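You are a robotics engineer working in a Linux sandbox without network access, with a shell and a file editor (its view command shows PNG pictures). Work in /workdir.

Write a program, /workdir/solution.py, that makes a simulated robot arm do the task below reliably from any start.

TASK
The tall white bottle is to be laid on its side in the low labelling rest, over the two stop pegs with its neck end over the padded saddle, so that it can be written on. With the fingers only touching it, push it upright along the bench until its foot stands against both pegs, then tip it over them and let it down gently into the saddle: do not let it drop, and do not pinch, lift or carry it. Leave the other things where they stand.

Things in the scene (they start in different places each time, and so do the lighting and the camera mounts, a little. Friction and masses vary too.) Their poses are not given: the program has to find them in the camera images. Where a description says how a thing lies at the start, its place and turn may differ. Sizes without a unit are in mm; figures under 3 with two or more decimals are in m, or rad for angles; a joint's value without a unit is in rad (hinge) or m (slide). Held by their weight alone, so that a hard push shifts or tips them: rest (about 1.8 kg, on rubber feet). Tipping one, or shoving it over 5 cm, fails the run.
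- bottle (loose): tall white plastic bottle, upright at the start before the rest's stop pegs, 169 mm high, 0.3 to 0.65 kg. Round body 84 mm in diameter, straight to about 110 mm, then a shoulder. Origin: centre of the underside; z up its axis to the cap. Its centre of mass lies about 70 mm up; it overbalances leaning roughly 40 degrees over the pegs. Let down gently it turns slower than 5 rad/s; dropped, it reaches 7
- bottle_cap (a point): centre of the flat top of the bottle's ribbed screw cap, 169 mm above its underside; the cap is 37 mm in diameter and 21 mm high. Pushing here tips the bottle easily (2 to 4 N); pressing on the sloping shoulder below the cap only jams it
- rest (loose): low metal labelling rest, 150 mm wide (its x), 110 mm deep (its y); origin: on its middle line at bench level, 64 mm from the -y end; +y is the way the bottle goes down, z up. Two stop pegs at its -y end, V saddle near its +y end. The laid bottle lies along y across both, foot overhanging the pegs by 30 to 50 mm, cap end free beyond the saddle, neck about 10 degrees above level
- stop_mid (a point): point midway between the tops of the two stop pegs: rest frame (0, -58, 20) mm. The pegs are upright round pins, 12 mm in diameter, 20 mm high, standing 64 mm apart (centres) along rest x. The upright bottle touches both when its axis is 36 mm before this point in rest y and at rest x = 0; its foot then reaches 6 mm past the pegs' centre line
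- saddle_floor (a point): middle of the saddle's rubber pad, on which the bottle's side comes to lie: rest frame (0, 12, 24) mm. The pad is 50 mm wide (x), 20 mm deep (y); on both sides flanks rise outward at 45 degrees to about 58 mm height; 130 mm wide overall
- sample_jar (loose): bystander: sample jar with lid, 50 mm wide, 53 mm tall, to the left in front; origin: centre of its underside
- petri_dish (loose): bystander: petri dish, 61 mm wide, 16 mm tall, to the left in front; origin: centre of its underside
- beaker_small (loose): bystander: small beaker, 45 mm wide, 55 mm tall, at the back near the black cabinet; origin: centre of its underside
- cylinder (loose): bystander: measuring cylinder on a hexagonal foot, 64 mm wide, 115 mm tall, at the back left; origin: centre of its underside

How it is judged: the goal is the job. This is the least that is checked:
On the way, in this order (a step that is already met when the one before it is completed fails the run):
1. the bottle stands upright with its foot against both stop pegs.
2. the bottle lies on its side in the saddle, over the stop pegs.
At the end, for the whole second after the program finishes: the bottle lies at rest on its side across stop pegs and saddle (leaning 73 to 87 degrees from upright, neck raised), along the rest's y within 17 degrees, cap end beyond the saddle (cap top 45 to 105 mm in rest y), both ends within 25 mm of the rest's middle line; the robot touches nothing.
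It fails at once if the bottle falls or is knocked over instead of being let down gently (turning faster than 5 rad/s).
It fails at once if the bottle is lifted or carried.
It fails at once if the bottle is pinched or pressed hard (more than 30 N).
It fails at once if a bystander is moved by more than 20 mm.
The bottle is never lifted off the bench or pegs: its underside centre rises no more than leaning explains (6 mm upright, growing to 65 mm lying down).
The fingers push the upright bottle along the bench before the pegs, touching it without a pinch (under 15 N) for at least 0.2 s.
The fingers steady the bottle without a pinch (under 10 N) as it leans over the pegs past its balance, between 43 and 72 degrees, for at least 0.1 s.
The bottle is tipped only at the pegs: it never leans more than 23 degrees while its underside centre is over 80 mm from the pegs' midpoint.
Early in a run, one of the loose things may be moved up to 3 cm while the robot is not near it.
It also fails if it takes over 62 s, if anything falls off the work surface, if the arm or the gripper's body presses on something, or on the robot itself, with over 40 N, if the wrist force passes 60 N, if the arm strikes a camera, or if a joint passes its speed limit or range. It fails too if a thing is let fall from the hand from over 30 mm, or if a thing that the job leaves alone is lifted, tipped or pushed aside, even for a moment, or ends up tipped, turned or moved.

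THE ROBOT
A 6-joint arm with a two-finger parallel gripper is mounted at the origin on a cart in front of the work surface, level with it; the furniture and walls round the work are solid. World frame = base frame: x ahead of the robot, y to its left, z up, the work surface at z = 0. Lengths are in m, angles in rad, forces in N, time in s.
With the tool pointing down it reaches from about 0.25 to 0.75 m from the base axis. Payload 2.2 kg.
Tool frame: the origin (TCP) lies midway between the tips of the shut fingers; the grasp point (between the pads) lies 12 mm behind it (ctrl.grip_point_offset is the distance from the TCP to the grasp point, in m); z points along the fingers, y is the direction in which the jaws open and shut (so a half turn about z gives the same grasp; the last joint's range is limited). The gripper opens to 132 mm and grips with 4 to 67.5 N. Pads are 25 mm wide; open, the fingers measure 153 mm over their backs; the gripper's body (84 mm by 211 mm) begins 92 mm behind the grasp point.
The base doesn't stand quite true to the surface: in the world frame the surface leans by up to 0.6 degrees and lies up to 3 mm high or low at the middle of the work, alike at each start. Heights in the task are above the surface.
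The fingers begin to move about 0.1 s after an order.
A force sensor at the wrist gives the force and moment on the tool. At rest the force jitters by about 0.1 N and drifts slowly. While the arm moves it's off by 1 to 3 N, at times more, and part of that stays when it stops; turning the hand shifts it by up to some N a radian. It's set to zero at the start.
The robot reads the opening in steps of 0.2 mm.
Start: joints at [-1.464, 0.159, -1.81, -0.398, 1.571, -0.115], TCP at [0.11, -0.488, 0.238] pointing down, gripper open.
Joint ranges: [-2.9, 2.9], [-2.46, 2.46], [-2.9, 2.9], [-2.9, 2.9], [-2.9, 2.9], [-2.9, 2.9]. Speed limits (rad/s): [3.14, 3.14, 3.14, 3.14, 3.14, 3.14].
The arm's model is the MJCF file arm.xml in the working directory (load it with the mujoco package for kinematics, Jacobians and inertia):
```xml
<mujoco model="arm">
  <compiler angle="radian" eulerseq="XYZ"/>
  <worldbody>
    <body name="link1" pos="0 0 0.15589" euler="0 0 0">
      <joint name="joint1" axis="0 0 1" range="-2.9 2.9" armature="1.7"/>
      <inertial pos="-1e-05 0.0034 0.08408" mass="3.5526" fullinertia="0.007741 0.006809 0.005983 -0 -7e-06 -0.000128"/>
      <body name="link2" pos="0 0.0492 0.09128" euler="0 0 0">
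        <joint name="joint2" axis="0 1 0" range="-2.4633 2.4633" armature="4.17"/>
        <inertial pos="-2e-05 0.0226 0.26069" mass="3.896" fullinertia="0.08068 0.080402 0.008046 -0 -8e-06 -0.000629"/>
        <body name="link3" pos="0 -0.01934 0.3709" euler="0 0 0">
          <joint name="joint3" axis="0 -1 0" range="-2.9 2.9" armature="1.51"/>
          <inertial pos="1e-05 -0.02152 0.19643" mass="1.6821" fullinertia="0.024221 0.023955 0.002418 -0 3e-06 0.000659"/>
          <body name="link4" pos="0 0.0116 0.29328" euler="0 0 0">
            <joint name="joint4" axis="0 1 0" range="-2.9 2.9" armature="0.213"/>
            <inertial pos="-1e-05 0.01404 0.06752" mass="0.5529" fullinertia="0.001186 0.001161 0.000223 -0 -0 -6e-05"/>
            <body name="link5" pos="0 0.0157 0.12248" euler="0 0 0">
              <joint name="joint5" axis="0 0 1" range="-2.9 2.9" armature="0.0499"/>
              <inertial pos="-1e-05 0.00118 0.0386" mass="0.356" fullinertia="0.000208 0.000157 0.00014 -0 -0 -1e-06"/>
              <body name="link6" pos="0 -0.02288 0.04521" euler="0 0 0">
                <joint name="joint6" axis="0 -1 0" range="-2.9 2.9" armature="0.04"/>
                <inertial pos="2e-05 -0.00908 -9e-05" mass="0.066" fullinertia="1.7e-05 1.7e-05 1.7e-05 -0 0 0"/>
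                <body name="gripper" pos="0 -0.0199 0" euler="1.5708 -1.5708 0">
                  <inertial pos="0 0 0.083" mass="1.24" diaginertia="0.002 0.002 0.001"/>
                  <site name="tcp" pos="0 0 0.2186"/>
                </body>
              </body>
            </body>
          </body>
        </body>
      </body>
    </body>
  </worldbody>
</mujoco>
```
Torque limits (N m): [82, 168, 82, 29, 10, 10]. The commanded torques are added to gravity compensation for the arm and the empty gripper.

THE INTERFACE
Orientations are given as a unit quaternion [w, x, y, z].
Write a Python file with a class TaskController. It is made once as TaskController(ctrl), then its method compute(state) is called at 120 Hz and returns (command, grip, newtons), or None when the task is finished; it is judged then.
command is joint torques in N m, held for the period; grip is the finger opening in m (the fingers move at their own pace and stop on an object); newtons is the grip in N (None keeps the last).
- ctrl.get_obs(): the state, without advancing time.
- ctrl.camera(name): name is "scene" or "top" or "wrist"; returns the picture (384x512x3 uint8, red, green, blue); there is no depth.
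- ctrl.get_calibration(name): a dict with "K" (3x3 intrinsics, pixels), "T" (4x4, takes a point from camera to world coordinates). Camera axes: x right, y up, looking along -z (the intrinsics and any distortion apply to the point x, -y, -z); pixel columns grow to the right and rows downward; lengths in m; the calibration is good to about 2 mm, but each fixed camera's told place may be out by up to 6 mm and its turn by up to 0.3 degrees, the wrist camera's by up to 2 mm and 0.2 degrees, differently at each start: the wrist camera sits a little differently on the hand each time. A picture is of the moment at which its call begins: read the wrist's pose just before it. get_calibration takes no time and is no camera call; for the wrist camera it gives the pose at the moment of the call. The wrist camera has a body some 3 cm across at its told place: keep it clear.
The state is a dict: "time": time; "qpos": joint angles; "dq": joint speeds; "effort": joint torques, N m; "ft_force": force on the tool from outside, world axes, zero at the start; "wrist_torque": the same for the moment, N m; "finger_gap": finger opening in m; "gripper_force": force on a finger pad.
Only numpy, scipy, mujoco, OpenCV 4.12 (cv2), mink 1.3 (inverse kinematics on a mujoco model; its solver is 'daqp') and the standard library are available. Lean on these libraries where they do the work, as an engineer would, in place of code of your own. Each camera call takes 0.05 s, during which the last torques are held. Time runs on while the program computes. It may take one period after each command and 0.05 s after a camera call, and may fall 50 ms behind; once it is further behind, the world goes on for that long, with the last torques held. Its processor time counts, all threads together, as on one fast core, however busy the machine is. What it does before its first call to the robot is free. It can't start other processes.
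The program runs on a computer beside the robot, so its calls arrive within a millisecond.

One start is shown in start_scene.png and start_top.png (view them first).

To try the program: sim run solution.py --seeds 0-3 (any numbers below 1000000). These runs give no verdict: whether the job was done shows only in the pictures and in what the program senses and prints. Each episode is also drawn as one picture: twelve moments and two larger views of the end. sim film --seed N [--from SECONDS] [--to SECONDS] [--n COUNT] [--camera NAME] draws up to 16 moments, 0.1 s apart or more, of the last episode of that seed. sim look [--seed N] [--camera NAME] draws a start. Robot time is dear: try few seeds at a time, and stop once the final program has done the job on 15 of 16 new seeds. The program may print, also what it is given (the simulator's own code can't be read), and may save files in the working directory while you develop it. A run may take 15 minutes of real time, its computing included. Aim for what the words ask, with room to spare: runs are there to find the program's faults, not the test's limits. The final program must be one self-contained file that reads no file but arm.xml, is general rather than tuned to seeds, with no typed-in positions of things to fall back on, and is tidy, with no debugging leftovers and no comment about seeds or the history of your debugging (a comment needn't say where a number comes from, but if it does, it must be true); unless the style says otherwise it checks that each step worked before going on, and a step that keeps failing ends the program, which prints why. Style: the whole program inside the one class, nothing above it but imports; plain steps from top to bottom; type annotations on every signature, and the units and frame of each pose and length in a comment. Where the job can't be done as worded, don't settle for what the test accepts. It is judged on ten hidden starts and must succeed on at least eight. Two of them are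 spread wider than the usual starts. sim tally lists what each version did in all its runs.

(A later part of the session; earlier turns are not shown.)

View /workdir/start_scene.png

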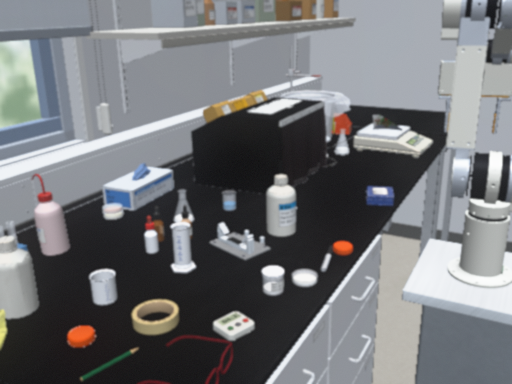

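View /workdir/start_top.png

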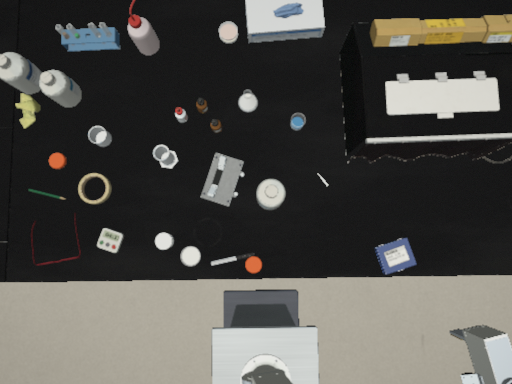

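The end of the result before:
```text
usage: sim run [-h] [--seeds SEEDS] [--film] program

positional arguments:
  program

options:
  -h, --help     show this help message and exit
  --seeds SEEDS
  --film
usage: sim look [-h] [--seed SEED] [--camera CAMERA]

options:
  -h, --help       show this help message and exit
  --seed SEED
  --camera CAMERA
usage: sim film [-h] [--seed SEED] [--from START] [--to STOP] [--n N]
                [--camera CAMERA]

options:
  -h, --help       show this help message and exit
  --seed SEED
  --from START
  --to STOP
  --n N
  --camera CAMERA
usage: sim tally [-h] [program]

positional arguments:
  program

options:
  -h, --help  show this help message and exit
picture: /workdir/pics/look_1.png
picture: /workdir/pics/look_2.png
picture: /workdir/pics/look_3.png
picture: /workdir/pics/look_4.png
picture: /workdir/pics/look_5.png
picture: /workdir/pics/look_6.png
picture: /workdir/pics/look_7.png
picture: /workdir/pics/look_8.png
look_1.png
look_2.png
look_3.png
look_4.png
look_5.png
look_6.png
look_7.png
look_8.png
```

```bash
cd /workdir; python -c "
import cv2,numpy as np
im=[cv2.imread(f'pics/look_{i}.png') for i in range(1,9)]
print([i.shape for i in im])
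cv2.imwrite('m.png',np.vstack([np.hstack(im[0:3]),np.hstack(im[3:6])]))
cv2.imwrite('m2.png',np.hstack(im[6:8]))
"
```

View /workdir/m.png

View /workdir/m2.png

```text
[(384, 512, 3), (384, 512, 3), (384, 512, 3), (384, 512, 3), (384, 512, 3), (384, 512, 3), (384, 512, 3), (384, 512, 3)]
```

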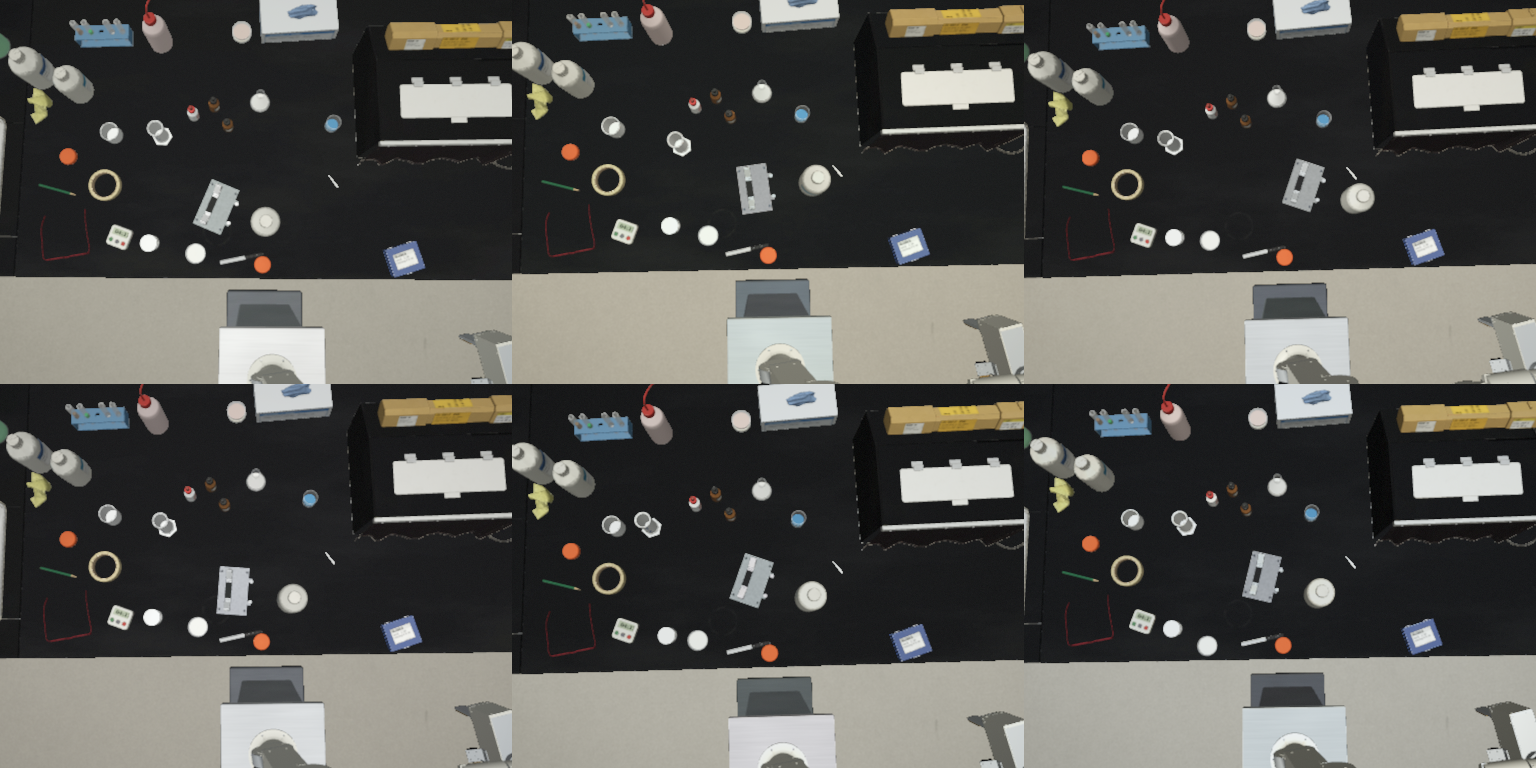

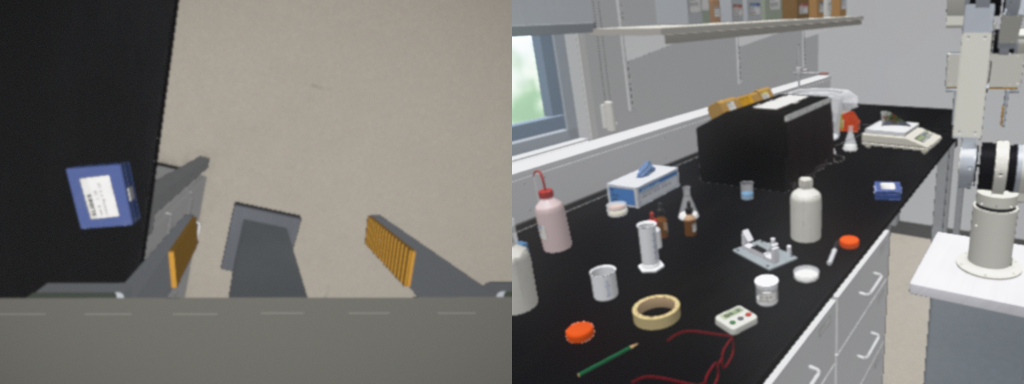

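```bash
cd /workdir; mkdir -p dev data; cat > dev/p0.py <<'E'
import numpy as np, pickle
class TaskController:
    def __init__(s, ctrl):
        np.set_printoptions(precision=4, suppress=True)
        for n in ('scene','top','wrist'):
            print(n, ctrl.get_calibration(n))
        print(ctrl.get_obs(), ctrl.grip_point_offset, [a for a in dir(ctrl) if not a.startswith('_')])
    def compute(s, st): return None
E
sim run dev/p0.py --seeds 0; python -c "
import mujoco,numpy as np
np.set_printoptions(precision=4, suppress=True)
m=mujoco.MjModel.from_xml_path('arm.xml');d=mujoco.MjData(m);d.qpos[:]=[-1.464, 0.159, -1.81, -0.398, 1.571, -0.115];mujoco.mj_forward(m,d);print(d.site_xpos,d.site_xmat.reshape(3,3)); print(d.xpos)"
```

```text
seed 0: ran (1.3 s)
  peaks (forces smoothed over 0.04 s; joint_speed as a share of its limit): {'wrist_N': 0.19, 'joint_speed': 0.0}
  printed:
    scene {'K': array([[526.846 ,   0.    , 261.3162],
           [  0.    , 526.846 , 192.6469],
           [  0.    ,   0.    ,   1.    ]]), 'T': array([[-0.8895,  0.132 , -0.4375, -0.0798],
           [-0.4563, -0.308 ,  0.8348,  1.2345],
           [-0.0246,  0.9422,  0.3341,  0.5975],
           [ 0.    ,  0.    ,  0.    ,  1.    ]])}
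    top {'K': array([[456.5919,   0.    , 251.9599],
           [  0.    , 456.5919, 180.8718],
           [  0.    ,   0.    ,   1.    ]]), 'T': array([[ 0.0027,  0.9927, -0.1209,  0.4269],
           [-1.    ,  0.0024, -0.0019,  0.0598],
           [-0.0016,  0.1209,  0.9927,  1.428 ],
           [ 0.    ,  0.    ,  0.    ,  1.    ]])}
    wrist {'K': array([[268.3056,   0.    , 256.1615],
           [  0.    , 268.3056, 193.1134],
           [  0.    ,   0.    ,   1.    ]]), 'T': array([[-0.9755,  0.2132,  0.0545,  0.1464],
           [-0.2201, -0.9442, -0.2449, -0.5613],
           [-0.0007, -0.2509,  0.968 ,  0.4363],
           [ 0.    ,  0.    ,  0.    ,  1.    ]])}
    {'time': 0.0, 'qpos': array([-1.4636,  0.1594, -1.8106, -0.3971,  1.5708, -0.1146]), 'dq': array([ 0.0018, -0.0011, -0.0037, -0.0015, -0.003 , -0.0001]), 'effort': array([  0.0019, -15.5687,  11.7787,  -3.022 ,  -0.0009,   0.0018]), 'ft_force': array([0., 0., 0.]), 'wrist_torque': array([-0.    , -0.0004,  0.0003]), 'gripper_force': 0.0, 'finger_gap': 0.13231400000000001} 0.0115 ['IKError', 'camera', 'get_calibration', 'get_obs', 'grip_point_offset']
1 run
[[ 0.1098 -0.4878  0.2383]] [[ 0.22   -0.9755  0.0002]
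 [-0.9755 -0.22    0.0002]
 [-0.0002 -0.0002 -1.    ]]
[[ 0.      0.      0.    ]
 [ 0.      0.      0.1559]
 [ 0.0489  0.0052  0.2472]
 [ 0.0359 -0.0552  0.6134]
 [ 0.0763 -0.3228  0.4997]
 [ 0.105  -0.4429  0.4996]
 [ 0.1098 -0.4878  0.4768]
 [ 0.1098 -0.4878  0.4569]]
```

```bash
cd /workdir; cat > dev/p1.py <<'E'
import numpy as np, pickle, mujoco, mink, time, os
from scipy.spatial.transform import Rotation as Rot
class TaskController:
    def __init__(s, ctrl):
        s.m=mujoco.MjModel.from_xml_path('arm.xml'); s.d=mujoco.MjData(s.m)
        s.cfg=mink.Configuration(s.m); s.task=mink.FrameTask('tcp','site',1.0,0.3)
        s.c=ctrl; s.st=ctrl.get_obs(); s.q=s.st['qpos'].copy(); s.v=np.zeros(6); s.a=np.zeros(6); s.I=np.zeros(6)
        s.grip=0.132; s.log=[]; s.shots=[]; s.g=s.run()
    def ik(s,p,R,q,n=30):
        s.cfg.update(q); s.task.set_target(mink.SE3.from_rotation_and_translation(mink.SO3.from_matrix(R),np.array(p)))
        for i in range(n):
            v=mink.solve_ik(s.cfg,[s.task],1.0,'daqp',1e-6,limits=[]); v=v/max(1,np.abs(v).max()/0.3); s.cfg.integrate_inplace(v,1.0)
            if np.abs(v).max()<1e-5:break
        return s.cfg.q.copy()
    def move(s,q1,T):
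        q0=s.q.copy();t0=s.st['time']
        while True:
            u=min(1,(s.st['time']-t0)/T)
            s.q=q0+(q1-q0)*(10*u**3-15*u**4+6*u**5); s.v=(q1-q0)*(30*u**2-60*u**3+30*u**4)/T; s.a=(q1-q0)*(60*u-180*u**2+120*u**3)/T**2
            yield
            if u>=1:break
    def wait(s,T):
        t0=s.st['time']
        while s.st['time']<t0+T: yield
    def shot(s,n):
        o=s.c.get_obs(); cal=s.c.get_calibration(n); s.shots.append((n,cal,s.c.camera(n),o))
    def run(s):
        s.shot('top'); yield
        s.shot('scene'); yield
        def R(yaw,tx=0,ty=0): return (Rot.from_euler('z',yaw,degrees=True)*Rot.from_euler('x',180+tx,degrees=True)*Rot.from_euler('y',ty,degrees=True)).as_matrix()
        yield from s.move(s.ik([0.11,-0.488,0.33],R(-77),s.q),0.8)
        for p,r,T,g in [([0.48,0.08,0.3],R(0),2.5,.132),([0.46,0.1,0.21],R(0),1.2,.132),([0.5,0.03,0.21],R(90),2,.132),([0.5,0.15,0.21],R(-90),3,0.0),([0.5,0.15,0.21],R(0,-35),2,.05),([0.45,0.45,0.25],R(62),2.5,.132),([0.45,0.45,0.25],R(-28),2,.132)]:
            s.grip=g
            t=time.process_time(); q=s.ik(p,r,s.q); print(q.round(2),time.process_time()-t)
            yield from s.move(q,T); yield from s.wait(0.5)
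            print('err',(s.q-s.st['qpos']).round(4), s.st['ft_force'].round(2))
            for n in('wrist','scene','top'):
                s.shot(n); yield from s.wait(0.05)
        pickle.dump((s.shots,s.log),open(f'data/p1_{int(time.time()*1000)}.pkl','wb'))
    def compute(s, st):
        s.st=st
        try: next(s.g)
        except StopIteration: return None
        s.d.qpos[:]=st['qpos']; s.d.qvel[:]=st['dq']; mujoco.mj_forward(s.m,s.d)
        M=np.zeros((6,6)); mujoco.mj_fullM(s.m,s.d,M)
        b=s.d.qfrc_bias.copy(); s.d.qvel[:]=0; mujoco.mj_forward(s.m,s.d); b-=s.d.qfrc_bias
        e=s.q-st['qpos']; w=25
        tau=M@(s.a+w*w*e+2*0.8*w*(s.v-st['dq']))+b
        s.log.append(np.r_[st['time'],s.q,st['qpos'],s.v,st['dq'],tau,st['ft_force'],st['finger_gap'],M@s.a+b])
        return tau,s.grip,10
E
python -c "
import mujoco;print(mujoco.mj_fullM.__doc__)"; sim run dev/p1.py --seeds 0; ls data pics
```

```text
mj_fullM(m: mujoco._structs.MjModel, d: mujoco._structs.MjData, dst: typing.Annotated[numpy.typing.NDArray[numpy.float64], "[m, n]", "flags.writeable", "flags.c_contiguous"]) -> None

Convert sparse inertia matrix into full (i.e. dense) matrix.

seed 0: ran (22.22 s)
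  peaks (forces smoothed over 0.04 s; joint_speed as a share of its limit): {'wrist_N': 1.31, 'joint_speed': 0.67}
  printed:
    [ 0.05  0.07 -1.69 -0.19  1.57  0.05] 0.0
    err [ 0.0036 -0.0033 -0.0058 -0.0109 -0.      0.0272] [-1.31 -0.48 -0.42]
    [ 0.09  0.12 -1.97 -0.51  1.57  0.09] 0.0
    err [ 0.0039  0.0034 -0.0046 -0.0131 -0.      0.0272] [-1.14 -0.58 -0.19]
    [-0.05  0.2  -1.87 -0.5   1.57 -1.63] 0.0
    err [-0.0035  0.0034  0.0054  0.0074 -0.     -0.0272] [-0.61 -1.55 -0.31]
    [ 0.18  0.25 -1.8  -0.48  1.57  1.75] 0.0
    err [ 0.0037  0.0035  0.0058  0.0104 -0.      0.0272] [ 0.24  0.06 -0.24]
    [ 0.44  0.41 -1.56 -0.11  1.03  0.52] 0.0
    err [ 0.0039  0.0038  0.0056  0.0111 -0.0194 -0.0269] [-1.17 -0.61 -0.47]
    [ 0.7   0.5  -1.27 -0.21  1.57 -0.39] 0.0
    err [ 0.0028  0.0039  0.0047 -0.0083  0.0093 -0.027 ] [-1.06 -1.8  -0.64]
    [ 0.7   0.5  -1.27 -0.21  1.57  1.18] 0.00028866000000005165
    err [ 0.0028  0.0039  0.0047 -0.0084  0.0093  0.0272] [-0.93 -0.18 -0.36]
seed 0 drawn, picture: /workdir/pics/film_2_0.png
1 run
data:
p1_1799217558090.pkl

pics:
film_2_0.png
look_1.png
look_2.png
look_3.png
look_4.png
look_5.png
look_6.png
look_7.png
look_8.png
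```

```bash
cd /workdir; python -c "
import pickle,glob,cv2,numpy as np
sh,log=pickle.load(open(glob.glob('data/p1*')[0],'rb'))
w=[s[2][...,::-1] for s in sh if s[0]=='wrist']
cv2.imwrite('m.png',np.vstack([np.hstack(w[0:3]),np.hstack(w[3:6])]))
w=[s[2][...,::-1] for s in sh if s[0]=='scene']
cv2.imwrite('m2.png',np.vstack([np.hstack(w[2:5]),np.hstack(w[5:8])]))
L=np.array(log);np.set_printoptions(precision=3,suppress=True,linewidth=150)
print(np.diff(L[:,0]).max())
for j in range(6):
  v=L[:,19+j];r=L[:,25+j]-L[:,35+j];k=np.abs(v)>0.05
  A=np.c_[np.sign(v),v,np.ones(len(v)),L[:,35+j]][k];c=np.linalg.lstsq(A,r[k],rcond=None)[0];print(j,c,np.std(r[k]-A@c))
print(L[-20:,7:13].std(0)*1e3,L[-20:,19:25].std(0))
"
```

View /workdir/m.png

View /workdir/m2.png

View /workdir/pics/film_2_0.png

```text
0.05840000000000245
0 [5.341 6.155 0.001 0.004] 0.23303268030882568
1 [10.955 11.872  0.036  0.052] 0.5465237806989092
2 [ 5.301  3.634 -0.009  0.032] 0.2235051034146167
3 [ 1.545  1.    -0.001  0.133] 0.0476362849797483
4 [ 0.629  0.424 -0.001  0.345] 0.020421291167716595
5 [0.703 0.466 0.    0.209] 0.01887756159782125
[0.009 0.011 0.011 0.011 0.01  0.009] [0.002 0.002 0.002 0.002 0.002 0.002]
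```

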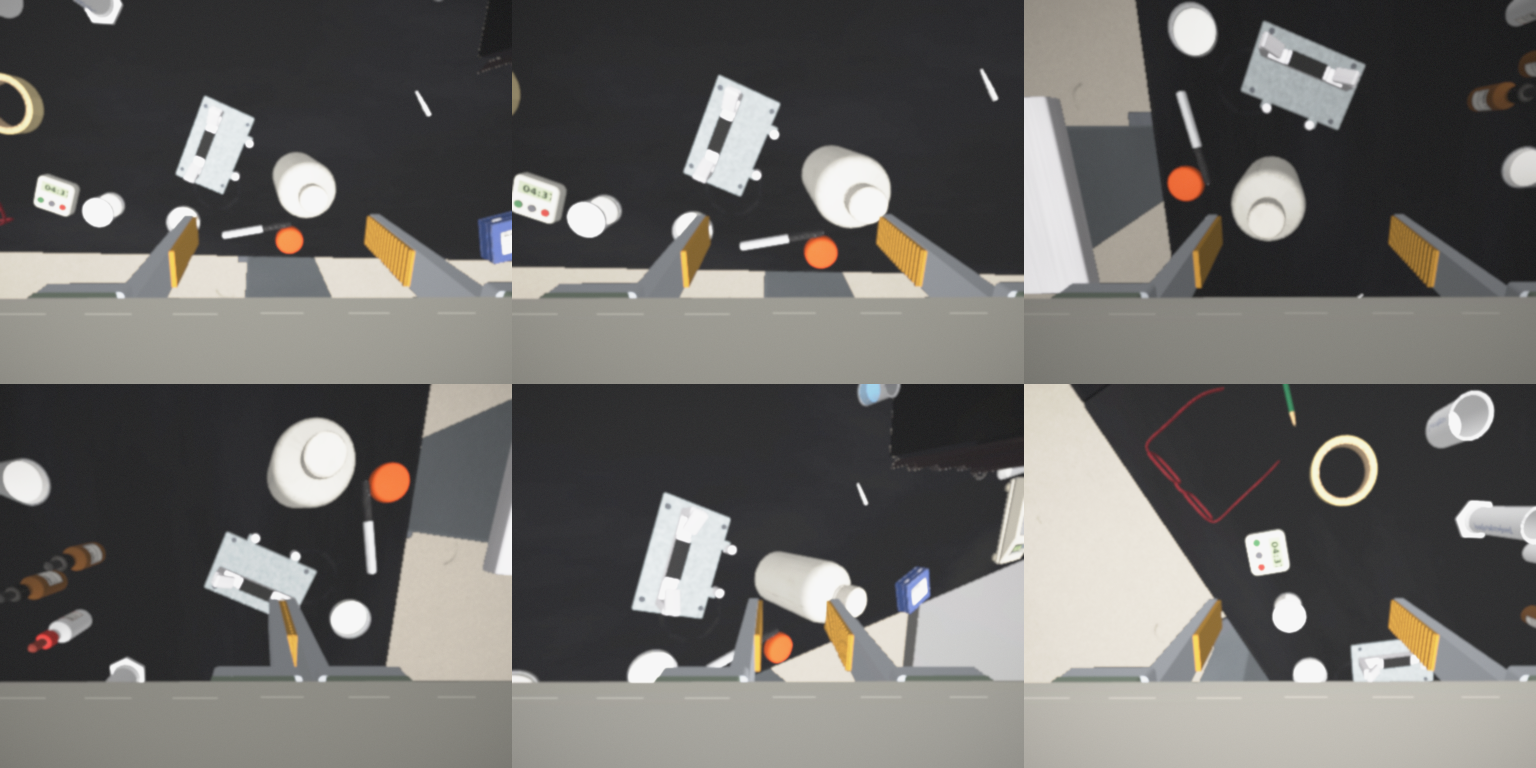

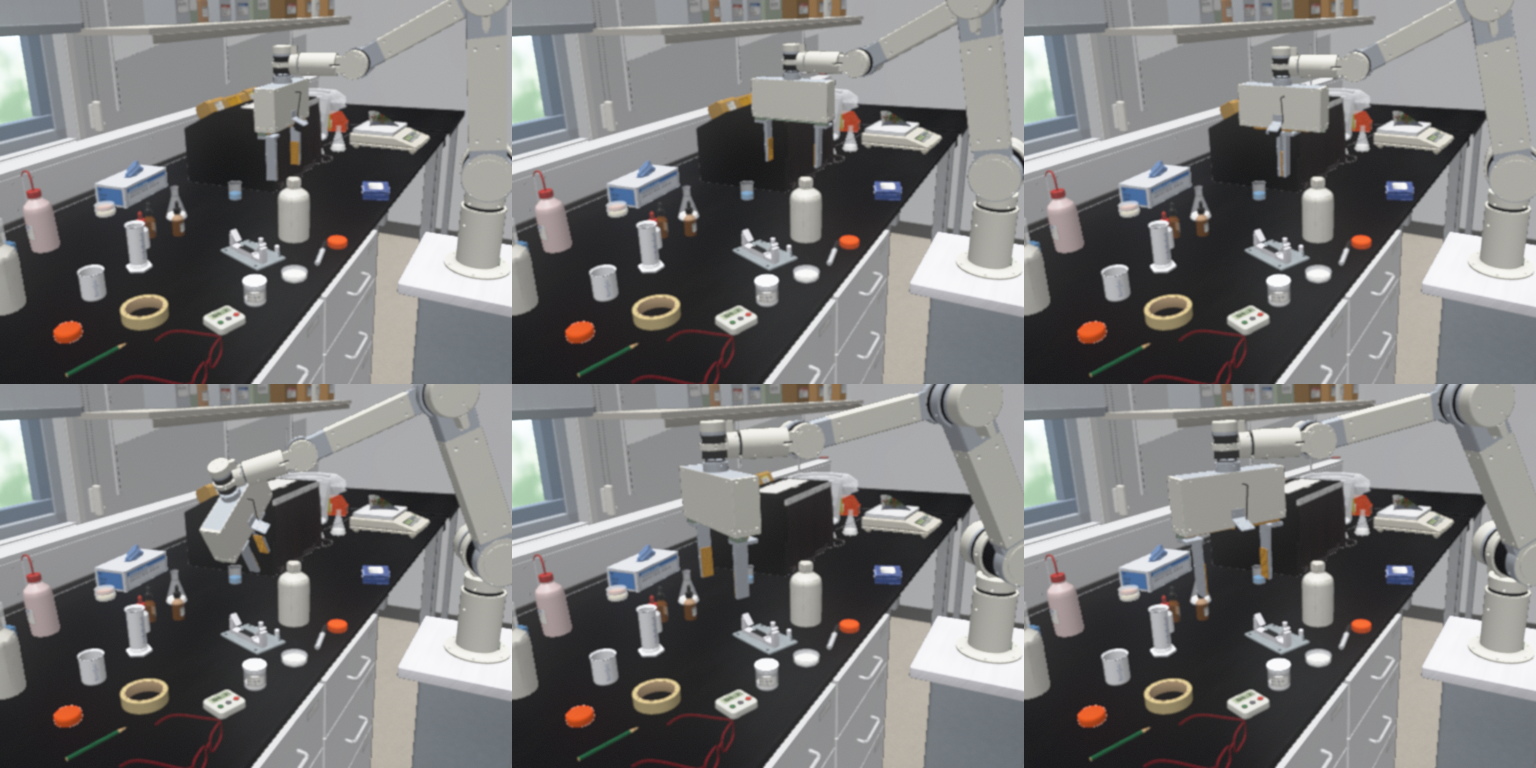

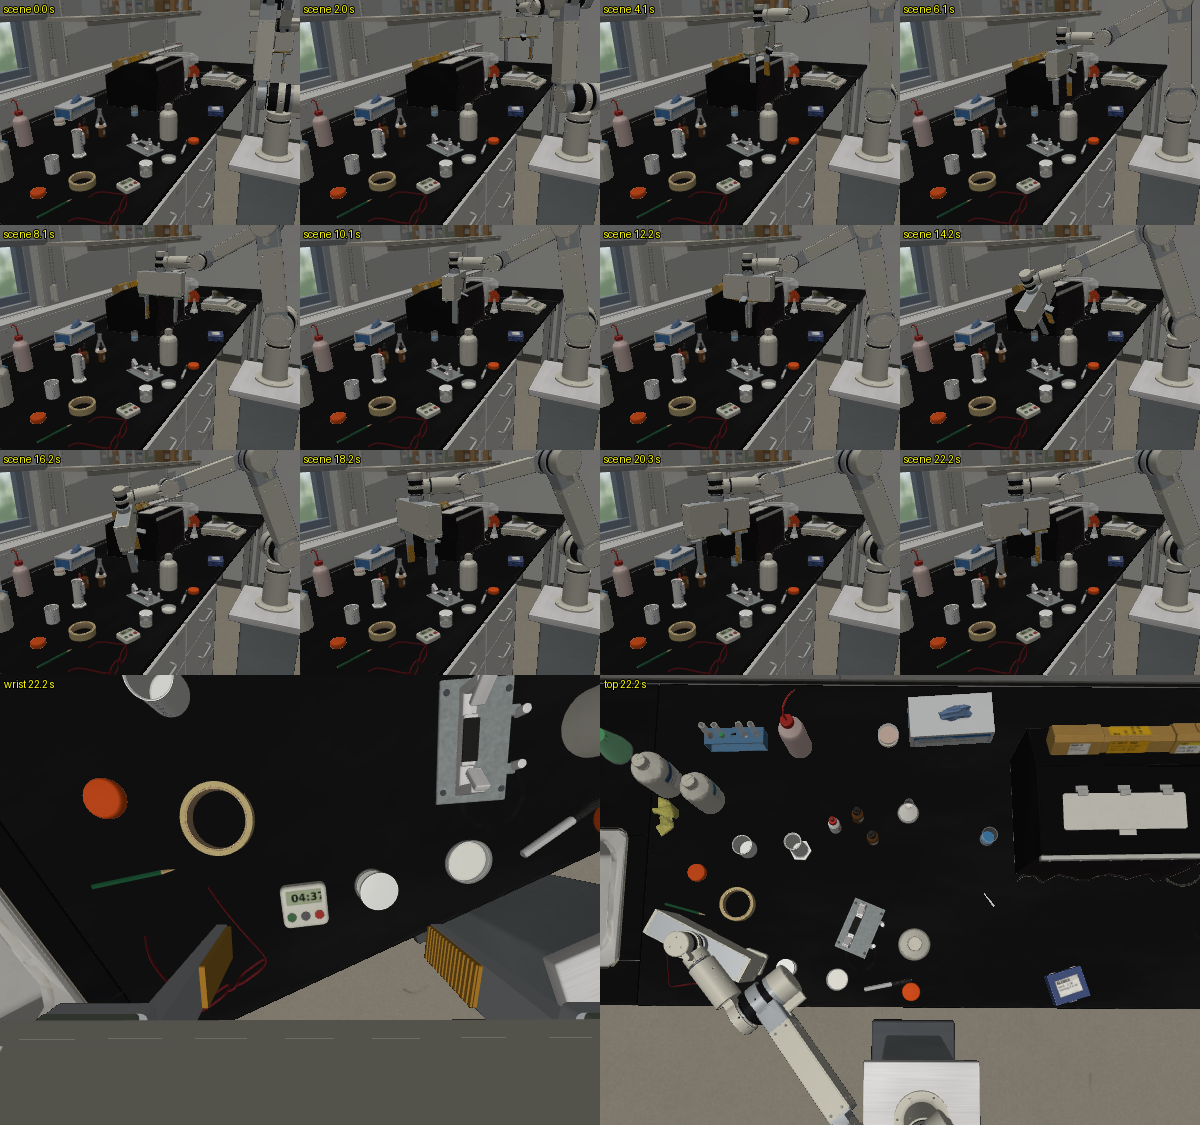

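```bash
cd /workdir; python -c "
import pickle,glob,cv2,numpy as np
sh,log=pickle.load(open(glob.glob('data/p1*')[0],'rb'))
w=[s[2][...,::-1] for s in sh if s[0]=='wrist']
sc=[s[2][...,::-1] for s in sh if s[0]=='scene']
def z(im,x,y,n=150): return cv2.resize(im[y:y+n,x:x+n],(600,600),interpolation=cv2.INTER_CUBIC)
cv2.imwrite('m.png',np.vstack([np.hstack([z(w[1],150,60),z(w[2],205,0),z(w[4],100,95)]),np.hstack([z(w[4],225,130),z(sc[0],205,160,120),z(w[1],260,110)])]))
"
```

View /workdir/m.png

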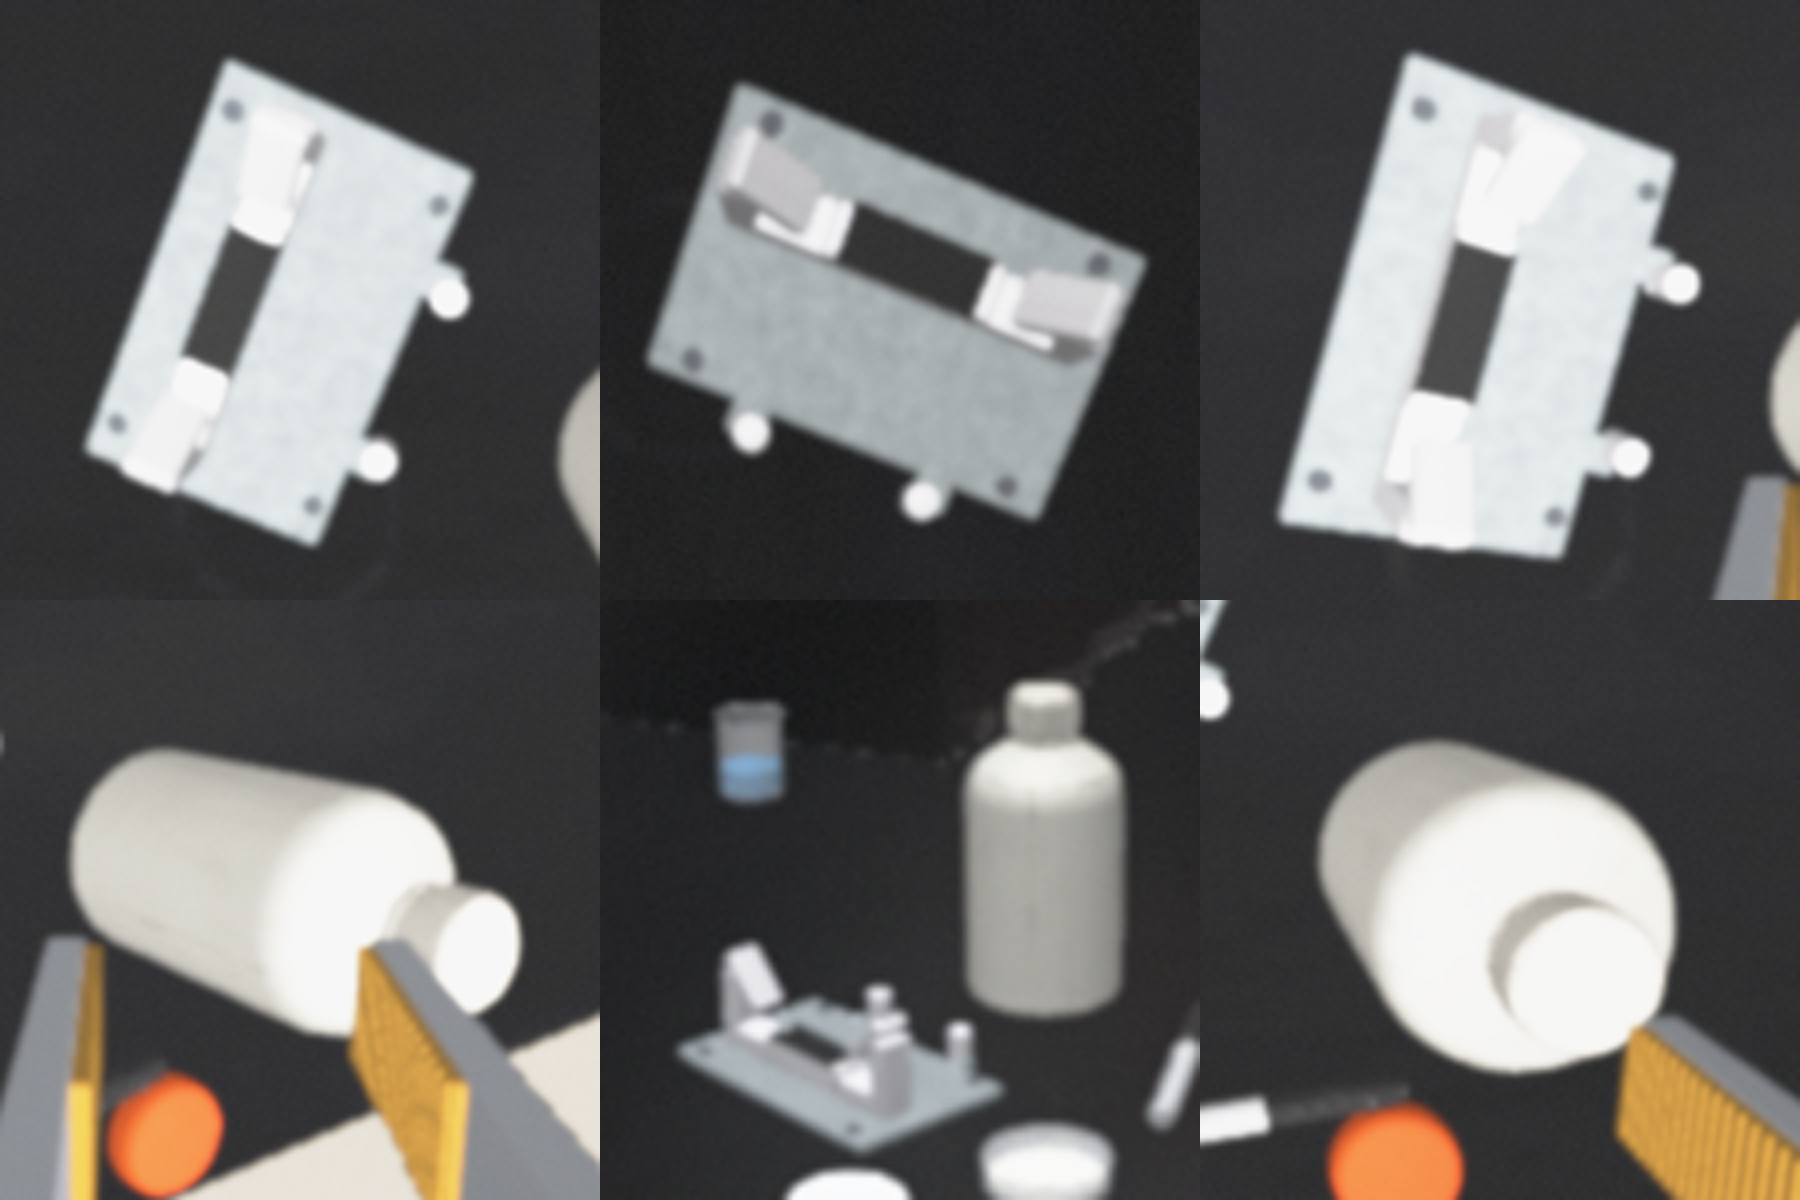

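```bash
cd /workdir; cat > dev/tri.py <<'E'
import pickle,glob,cv2,numpy as np
np.set_printoptions(precision=4,suppress=True,linewidth=150)
sh,log=pickle.load(open(glob.glob('data/p1*')[0],'rb'))
W=[s for s in sh if s[0]=='wrist']
def ray(s,uv):
    K,T=s[1]['K'],s[1]['T'];d=T[:3,:3]@np.array([(uv[0]-K[0,2])/K[0,0],-(uv[1]-K[1,2])/K[1,1],-1]);return T[:3,3],d/np.linalg.norm(d)
def tri(rs):
    A=sum(np.eye(3)-np.outer(d,d) for o,d in rs);b=sum((np.eye(3)-np.outer(d,d))@o for o,d in rs);p=np.linalg.solve(A,b)
    return p,[np.linalg.norm(np.cross(p-o,d))*1e3 for o,d in rs]
f=lambda P,x0,ox,oy:[((x-x0+.5)/4-.5+ox,(y+.5)/4-.5+oy) for x,y in P]
a=f([(229,58),(475,175),(317,548),(84,448),(449,298),(377,461)],0,150,60)
b=f([(1148,259),(1036,522),(646,361),(740,82),(922,500),(750,432)],600,205,0)
c=f([(1410,52),(1675,157),(1562,559),(1279,520),(1680,284),(1630,457)],1200,100,95)
P=[]
for i in range(6):
    p,r=tri([ray(W[1],a[i]),ray(W[2],b[i]),ray(W[4],c[i])]);P.append(p);print(p,np.round(r,1), tri([ray(W[1],a[i]),ray(W[4],c[i])])[0])
P=np.array(P);print([np.linalg.norm(P[i]-P[(i+1)%4]) for i in range(4)],np.linalg.norm(P[4]-P[5]))
ey=(P[0]+P[3]-P[1]-P[2]);ey/=np.linalg.norm(ey);print((P-(P[4]+P[5])/2)@ey-0.058)
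# finger
import mujoco
m=mujoco.MjModel.from_xml_path('arm.xml');d=mujoco.MjData(m)
for k,pts in((0,[(366,217),(365,245),(404,284),(406,256),(376,215)]),(4,[(315,217),(313,243),(337,283),(339,250)])):
  s=W[k];d.qpos[:]=s[3]['qpos'];mujoco.mj_forward(m,d);R=d.site_xmat.reshape(3,3);p=d.site_xpos[0]
  print('gap',s[3]['finger_gap'],R.T@(s[1]['T'][:3,3]-p))
  for uv in pts:
    o,dd=ray(s,uv);o=R.T@(o-p);dd=R.T@dd;t=(s[3]['finger_gap']/2-o[1])/dd[1];print(o+t*dd)
# cabinet and others from top + scene
T=[s for s in sh if s[0]=='top'][0];S=[s for s in sh if s[0]=='scene'][0]
def onz(s,uv,z):
    o,dd=ray(s,uv);return o+dd*(z-o[2])/dd[2]
print('cab',onz(T,(357,165),0),onz(T,(380,142),0.2),onz(T,(380,142),0.25),'tip',onz(T,(333,181),0),'cyl',onz(T,(163,137),0),'brown',onz(T,(228,126),0),'marker',onz(T,(235,258),0),onz(T,(262,264),0))
for uv in [(217,207),(265,221)]: print(onz(T,uv,0))
# bottle profile in scene view
cv2.imwrite('m.png',cv2.resize(S[2][...,::-1][170:250,260:330],None,fx=12,fy=12,interpolation=cv2.INTER_CUBIC))
E
python dev/tri.py
```

```text
[0.6031 0.1895 0.0061] [0.  0.4 0.4] [0.603  0.1896 0.006 ]
[0.5669 0.1021 0.0057] [0.6 0.8 0.2] [0.5666 0.1025 0.006 ]
[0.4278 0.1596 0.0089] [0.6 0.5 0.3] [0.427  0.1593 0.0072]
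[0.4643 0.247  0.0075] [0.6 0.8 0.4] [0.4645 0.2472 0.0088]
[0.5237 0.1107 0.0203] [0.2 0.4 0.3] [0.5237 0.111  0.0206]
[0.4644 0.1352 0.0205] [0.6 0.6 0.2] [0.4647 0.1357 0.0217]
[np.float64(0.09462291204477759), np.float64(0.15049768592571575), np.float64(0.09469348541393866), np.float64(0.1502480325669825)] 0.06422357989869132
[ 0.0454 -0.0492 -0.0496  0.0451 -0.0579 -0.0581]
gap 0.13195 [ 0.0798 -0.0193 -0.1989]
[ 0.0099  0.066  -0.0015]
[-0.012   0.066  -0.0052]
[-0.0095  0.066  -0.0619]
[ 0.0071  0.066  -0.0598]
[ 0.0172  0.066  -0.0176]
gap 0.050050000000000004 [ 0.0798 -0.0193 -0.1989]
[ 0.0119  0.025  -0.0071]
[-0.0101  0.025  -0.0054]
[-0.0047  0.025  -0.0684]
[ 0.0145  0.025  -0.0672]
cab [ 0.6522 -0.2695  0.    ] [ 0.6845 -0.2879  0.2   ] [ 0.674  -0.2738  0.25  ] tip [ 0.601  -0.1927  0.    ] cyl [0.7411 0.3467 0.    ] brown [0.7774 0.1397 0.    ] marker [0.3608 0.1143 0.    ] [0.3428 0.031  0.    ]
[0.5182 0.1718 0.    ]
[0.4749 0.0216 0.    ]
```

```bash
cd /workdir; time (for s in $(seq 6 35); do sim look --seed $s --camera top >/dev/null; done); ls pics | wc -l; python -c "
import cv2,numpy as np
im=[cv2.imread(f'pics/look_{i}.png')[70:290,110:420] for i in range(9,39)]
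cv2.imwrite('m2.png',np.vstack([np.hstack(im[i:i+6]) for i in range(0,30,6)]))
"
```

View /workdir/m2.png

View /workdir/m.png

```text
39

real	0m51.251s
user	0m0.771s
sys	0m0.253s
```

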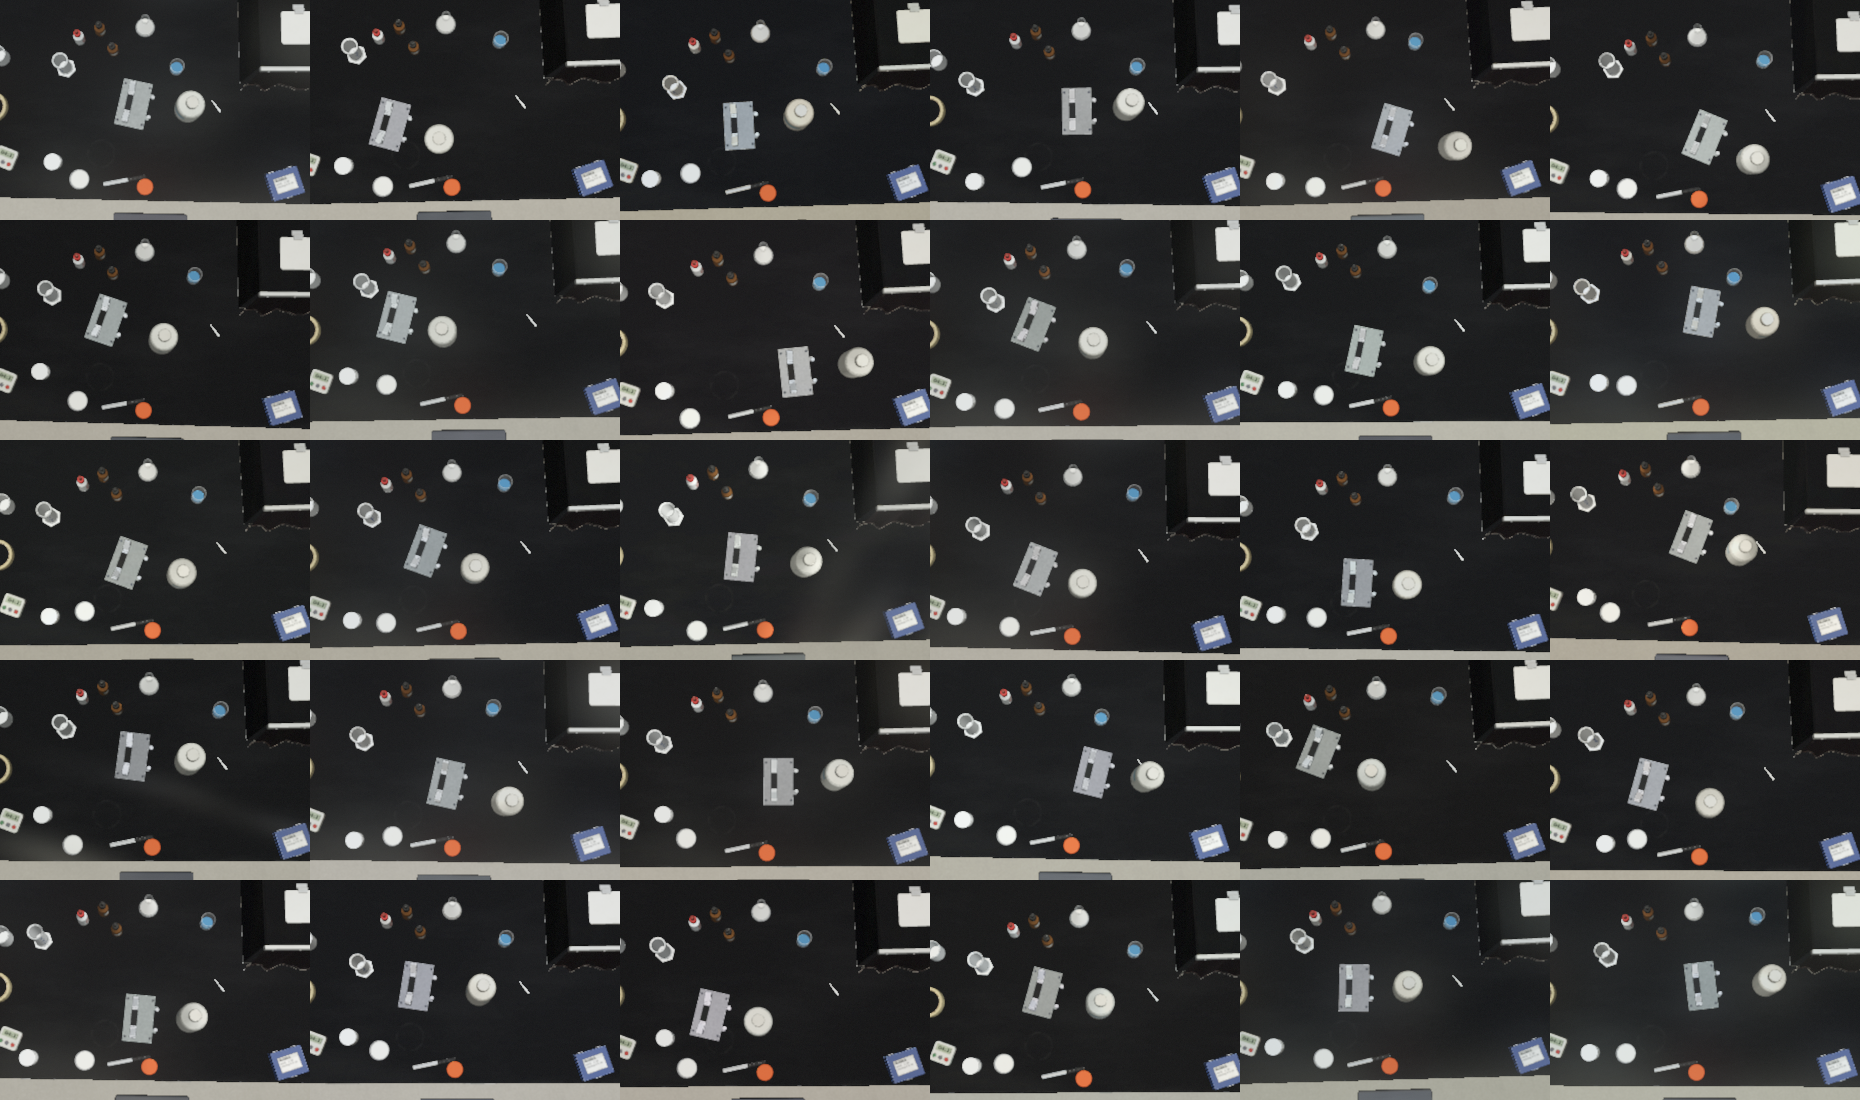

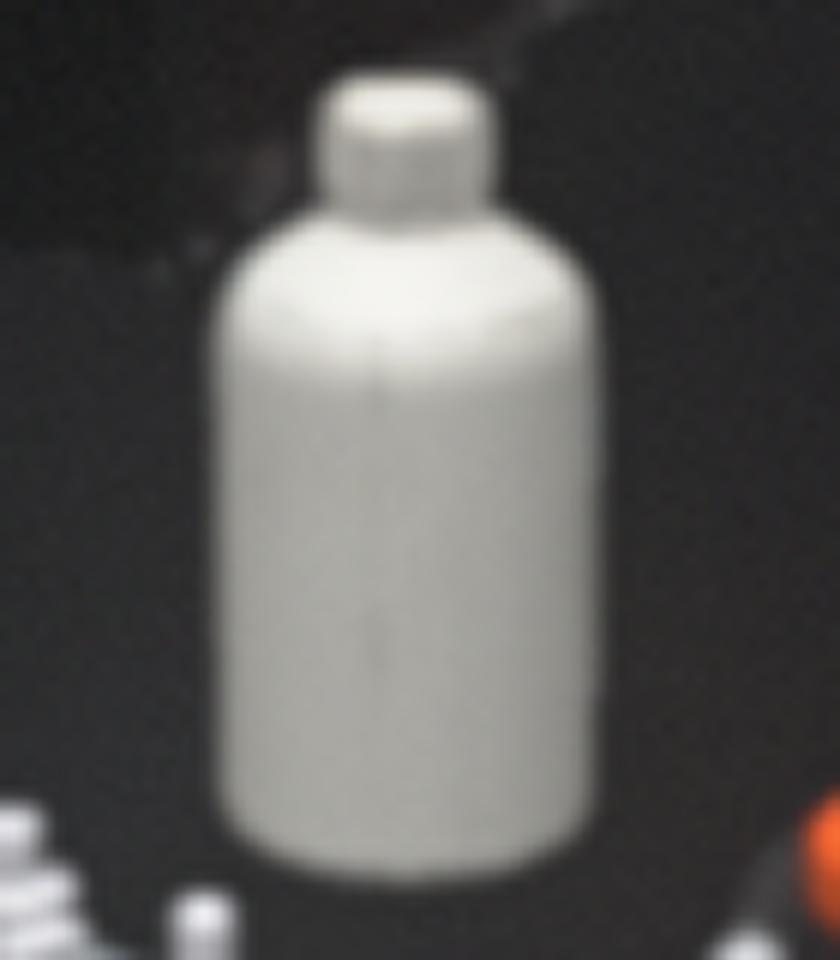

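```bash
cd /workdir; cat > dev/prof.py <<'E'
import pickle,glob,cv2,numpy as np
from scipy.optimize import least_squares
from scipy.ndimage import map_coordinates
np.set_printoptions(precision=4,suppress=True,linewidth=150)
sh,log=pickle.load(open(glob.glob('data/p1*')[0],'rb'))
W=[s for s in sh if s[0]=='wrist'];S=[s for s in sh if s[0]=='scene']
def proj(s,P):
    K,T=s[1]['K'],s[1]['T'];c=(P-T[:3,3])@T[:3,:3];return np.c_[K[0,2]+K[0,0]*c[:,0]/-c[:,2],K[1,2]+K[1,1]*c[:,1]/c[:,2]]
def edges(s):
    g=s[2].max(2).astype(np.float32);g=cv2.GaussianBlur(g,(0,0),0.7)
    gx=cv2.Sobel(g,cv2.CV_32F,1,0)/8;gy=cv2.Sobel(g,cv2.CV_32F,0,1)/8;m=np.hypot(gx,gy)
    r,c=np.nonzero(cv2.Canny(g.astype(np.uint8),60,120,L2gradient=True));n=np.c_[gx[r,c],gy[r,c]]/m[r,c,None];p=np.c_[c,r].astype(float)
    f=lambda im,t:map_coordinates(im,(p+t*n).T[::-1],order=1,mode='nearest')
    a,b,cc=f(m,-1),f(m,0),f(m,1);k=(f(g,-3)<80)&(f(g,3)>110)
    return (p+n*np.clip(0.5*(a-cc)/(a-2*b+cc-1e-6),-1,1)[:,None])[k]
an=np.linspace(0,2*np.pi,48,endpoint=False)
def rings(c,pr): return np.vstack([np.c_[c[0]+r*np.cos(an),c[1]+r*np.sin(an),np.full(48,c[2]+z)] for z,r in pr])
def sd(uv,E):
    h=uv[cv2.convexHull(uv.astype(np.float32),returnPoints=False)[:,0]];t=np.roll(h,-1,0)-h;n=np.c_[t[:,1],-t[:,0]];n/=np.linalg.norm(n,axis=1)[:,None]
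    return (E@n.T-(h*n).sum(1)).max(1)
zs=np.array([0,.004,.01,.11,.118,.125,.132,.139,.146]);r0=np.array([.039,.042,.042,.042,.041,.038,.033,.026,.018])
V=[W[0],W[1],W[2],W[3],W[4],S[0]];EE=[edges(s) for s in V]
def res(x,EE):
    out=[]
    for i,(s,E) in enumerate(zip(V,EE)):
        c=x[:3]+np.r_[x[14+2*i:16+2*i],0]
        o=x[12:14] if i==5 else 0
        out.append(np.minimum(sd(proj(s,rings(c,zip(zs,x[3:12])))+o,E),sd(proj(s,rings(c,[(.148,.0185),(.1675,.0185),(.169,.017)]))+o,E)))
    return out
x=np.r_[0.472,0.025,0,r0,0,0,np.zeros(12)]
for th in (8,4,2,1.5):
    E2=[E[np.abs(r)<th] for E,r in zip(EE,res(x,EE))]
    x=least_squares(lambda x:np.r_[np.concatenate(res(x,E2)),(x[3:12]-r0)/0.004,x[14:]/0.001],x,loss='soft_l1',f_scale=.3,x_scale=np.r_[np.full(12,.001),1,1,np.full(12,.001)]).x
print(x[:3],np.c_[zs,x[3:12]],x[12:],[(len(r),r.mean().round(2),r.std().round(2)) for r in res(x,E2)])
L=np.array(log);t=L[:,0];g=L[:,34]
i=np.argmax(g<0.131);print(np.c_[t,g][i-20:i+200:10])
im=(255*(S[0][2][60:220,170:350,::-1]/255)**0.45).astype(np.uint8);T=[s for s in sh if s[0]=='top'][0]
im2=(255*(T[2][20:180,320:500,::-1]/255)**0.45).astype(np.uint8)
cv2.imwrite('m.png',cv2.resize(np.hstack([im,im2]),None,fx=5,fy=5,interpolation=cv2.INTER_CUBIC))
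E
python dev/prof.py
```

View /workdir/m.png

```text
[0.4672 0.0248 0.0037] [[0.     0.0406]
 [0.004  0.0424]
 [0.01   0.042 ]
 [0.11   0.0419]
 [0.118  0.0413]
 [0.125  0.0394]
 [0.132  0.0333]
 [0.139  0.0234]
 [0.146  0.0136]] [ 3.0773  2.0842 -0.0003  0.      0.      0.     -0.0002 -0.0005  0.0005 -0.      0.0001  0.0011 -0.     -0.    ] [(236, np.float64(0.14), np.float64(0.12)), (289, np.float64(0.03), np.float64(0.15)), (289, np.float64(-0.13), np.float64(0.12)), (327, np.float64(-0.02), np.float64(0.14)), (300, np.float64(0.06), np.float64(0.14)), (185, np.float64(0.01), np.float64(0.18))]
[[ 8.4833  0.132 ]
 [ 8.7167  0.132 ]
 [ 8.8     0.1309]
 [ 8.8833  0.1145]
 [ 8.9667  0.0921]
 [ 9.05    0.0688]
 [ 9.1333  0.0453]
 [ 9.2167  0.0217]
 [ 9.3     0.0042]
 [ 9.3833  0.0007]
 [ 9.4667  0.0005]
 [ 9.55    0.0005]
 [ 9.6333  0.0005]
 [ 9.7167  0.0005]
 [ 9.8     0.0005]
 [ 9.8833  0.0005]
 [ 9.9667  0.0005]
 [10.05    0.0005]
 [10.1333  0.0005]
 [10.2167  0.0005]
 [10.3     0.0005]
 [10.3833  0.0005]]
```

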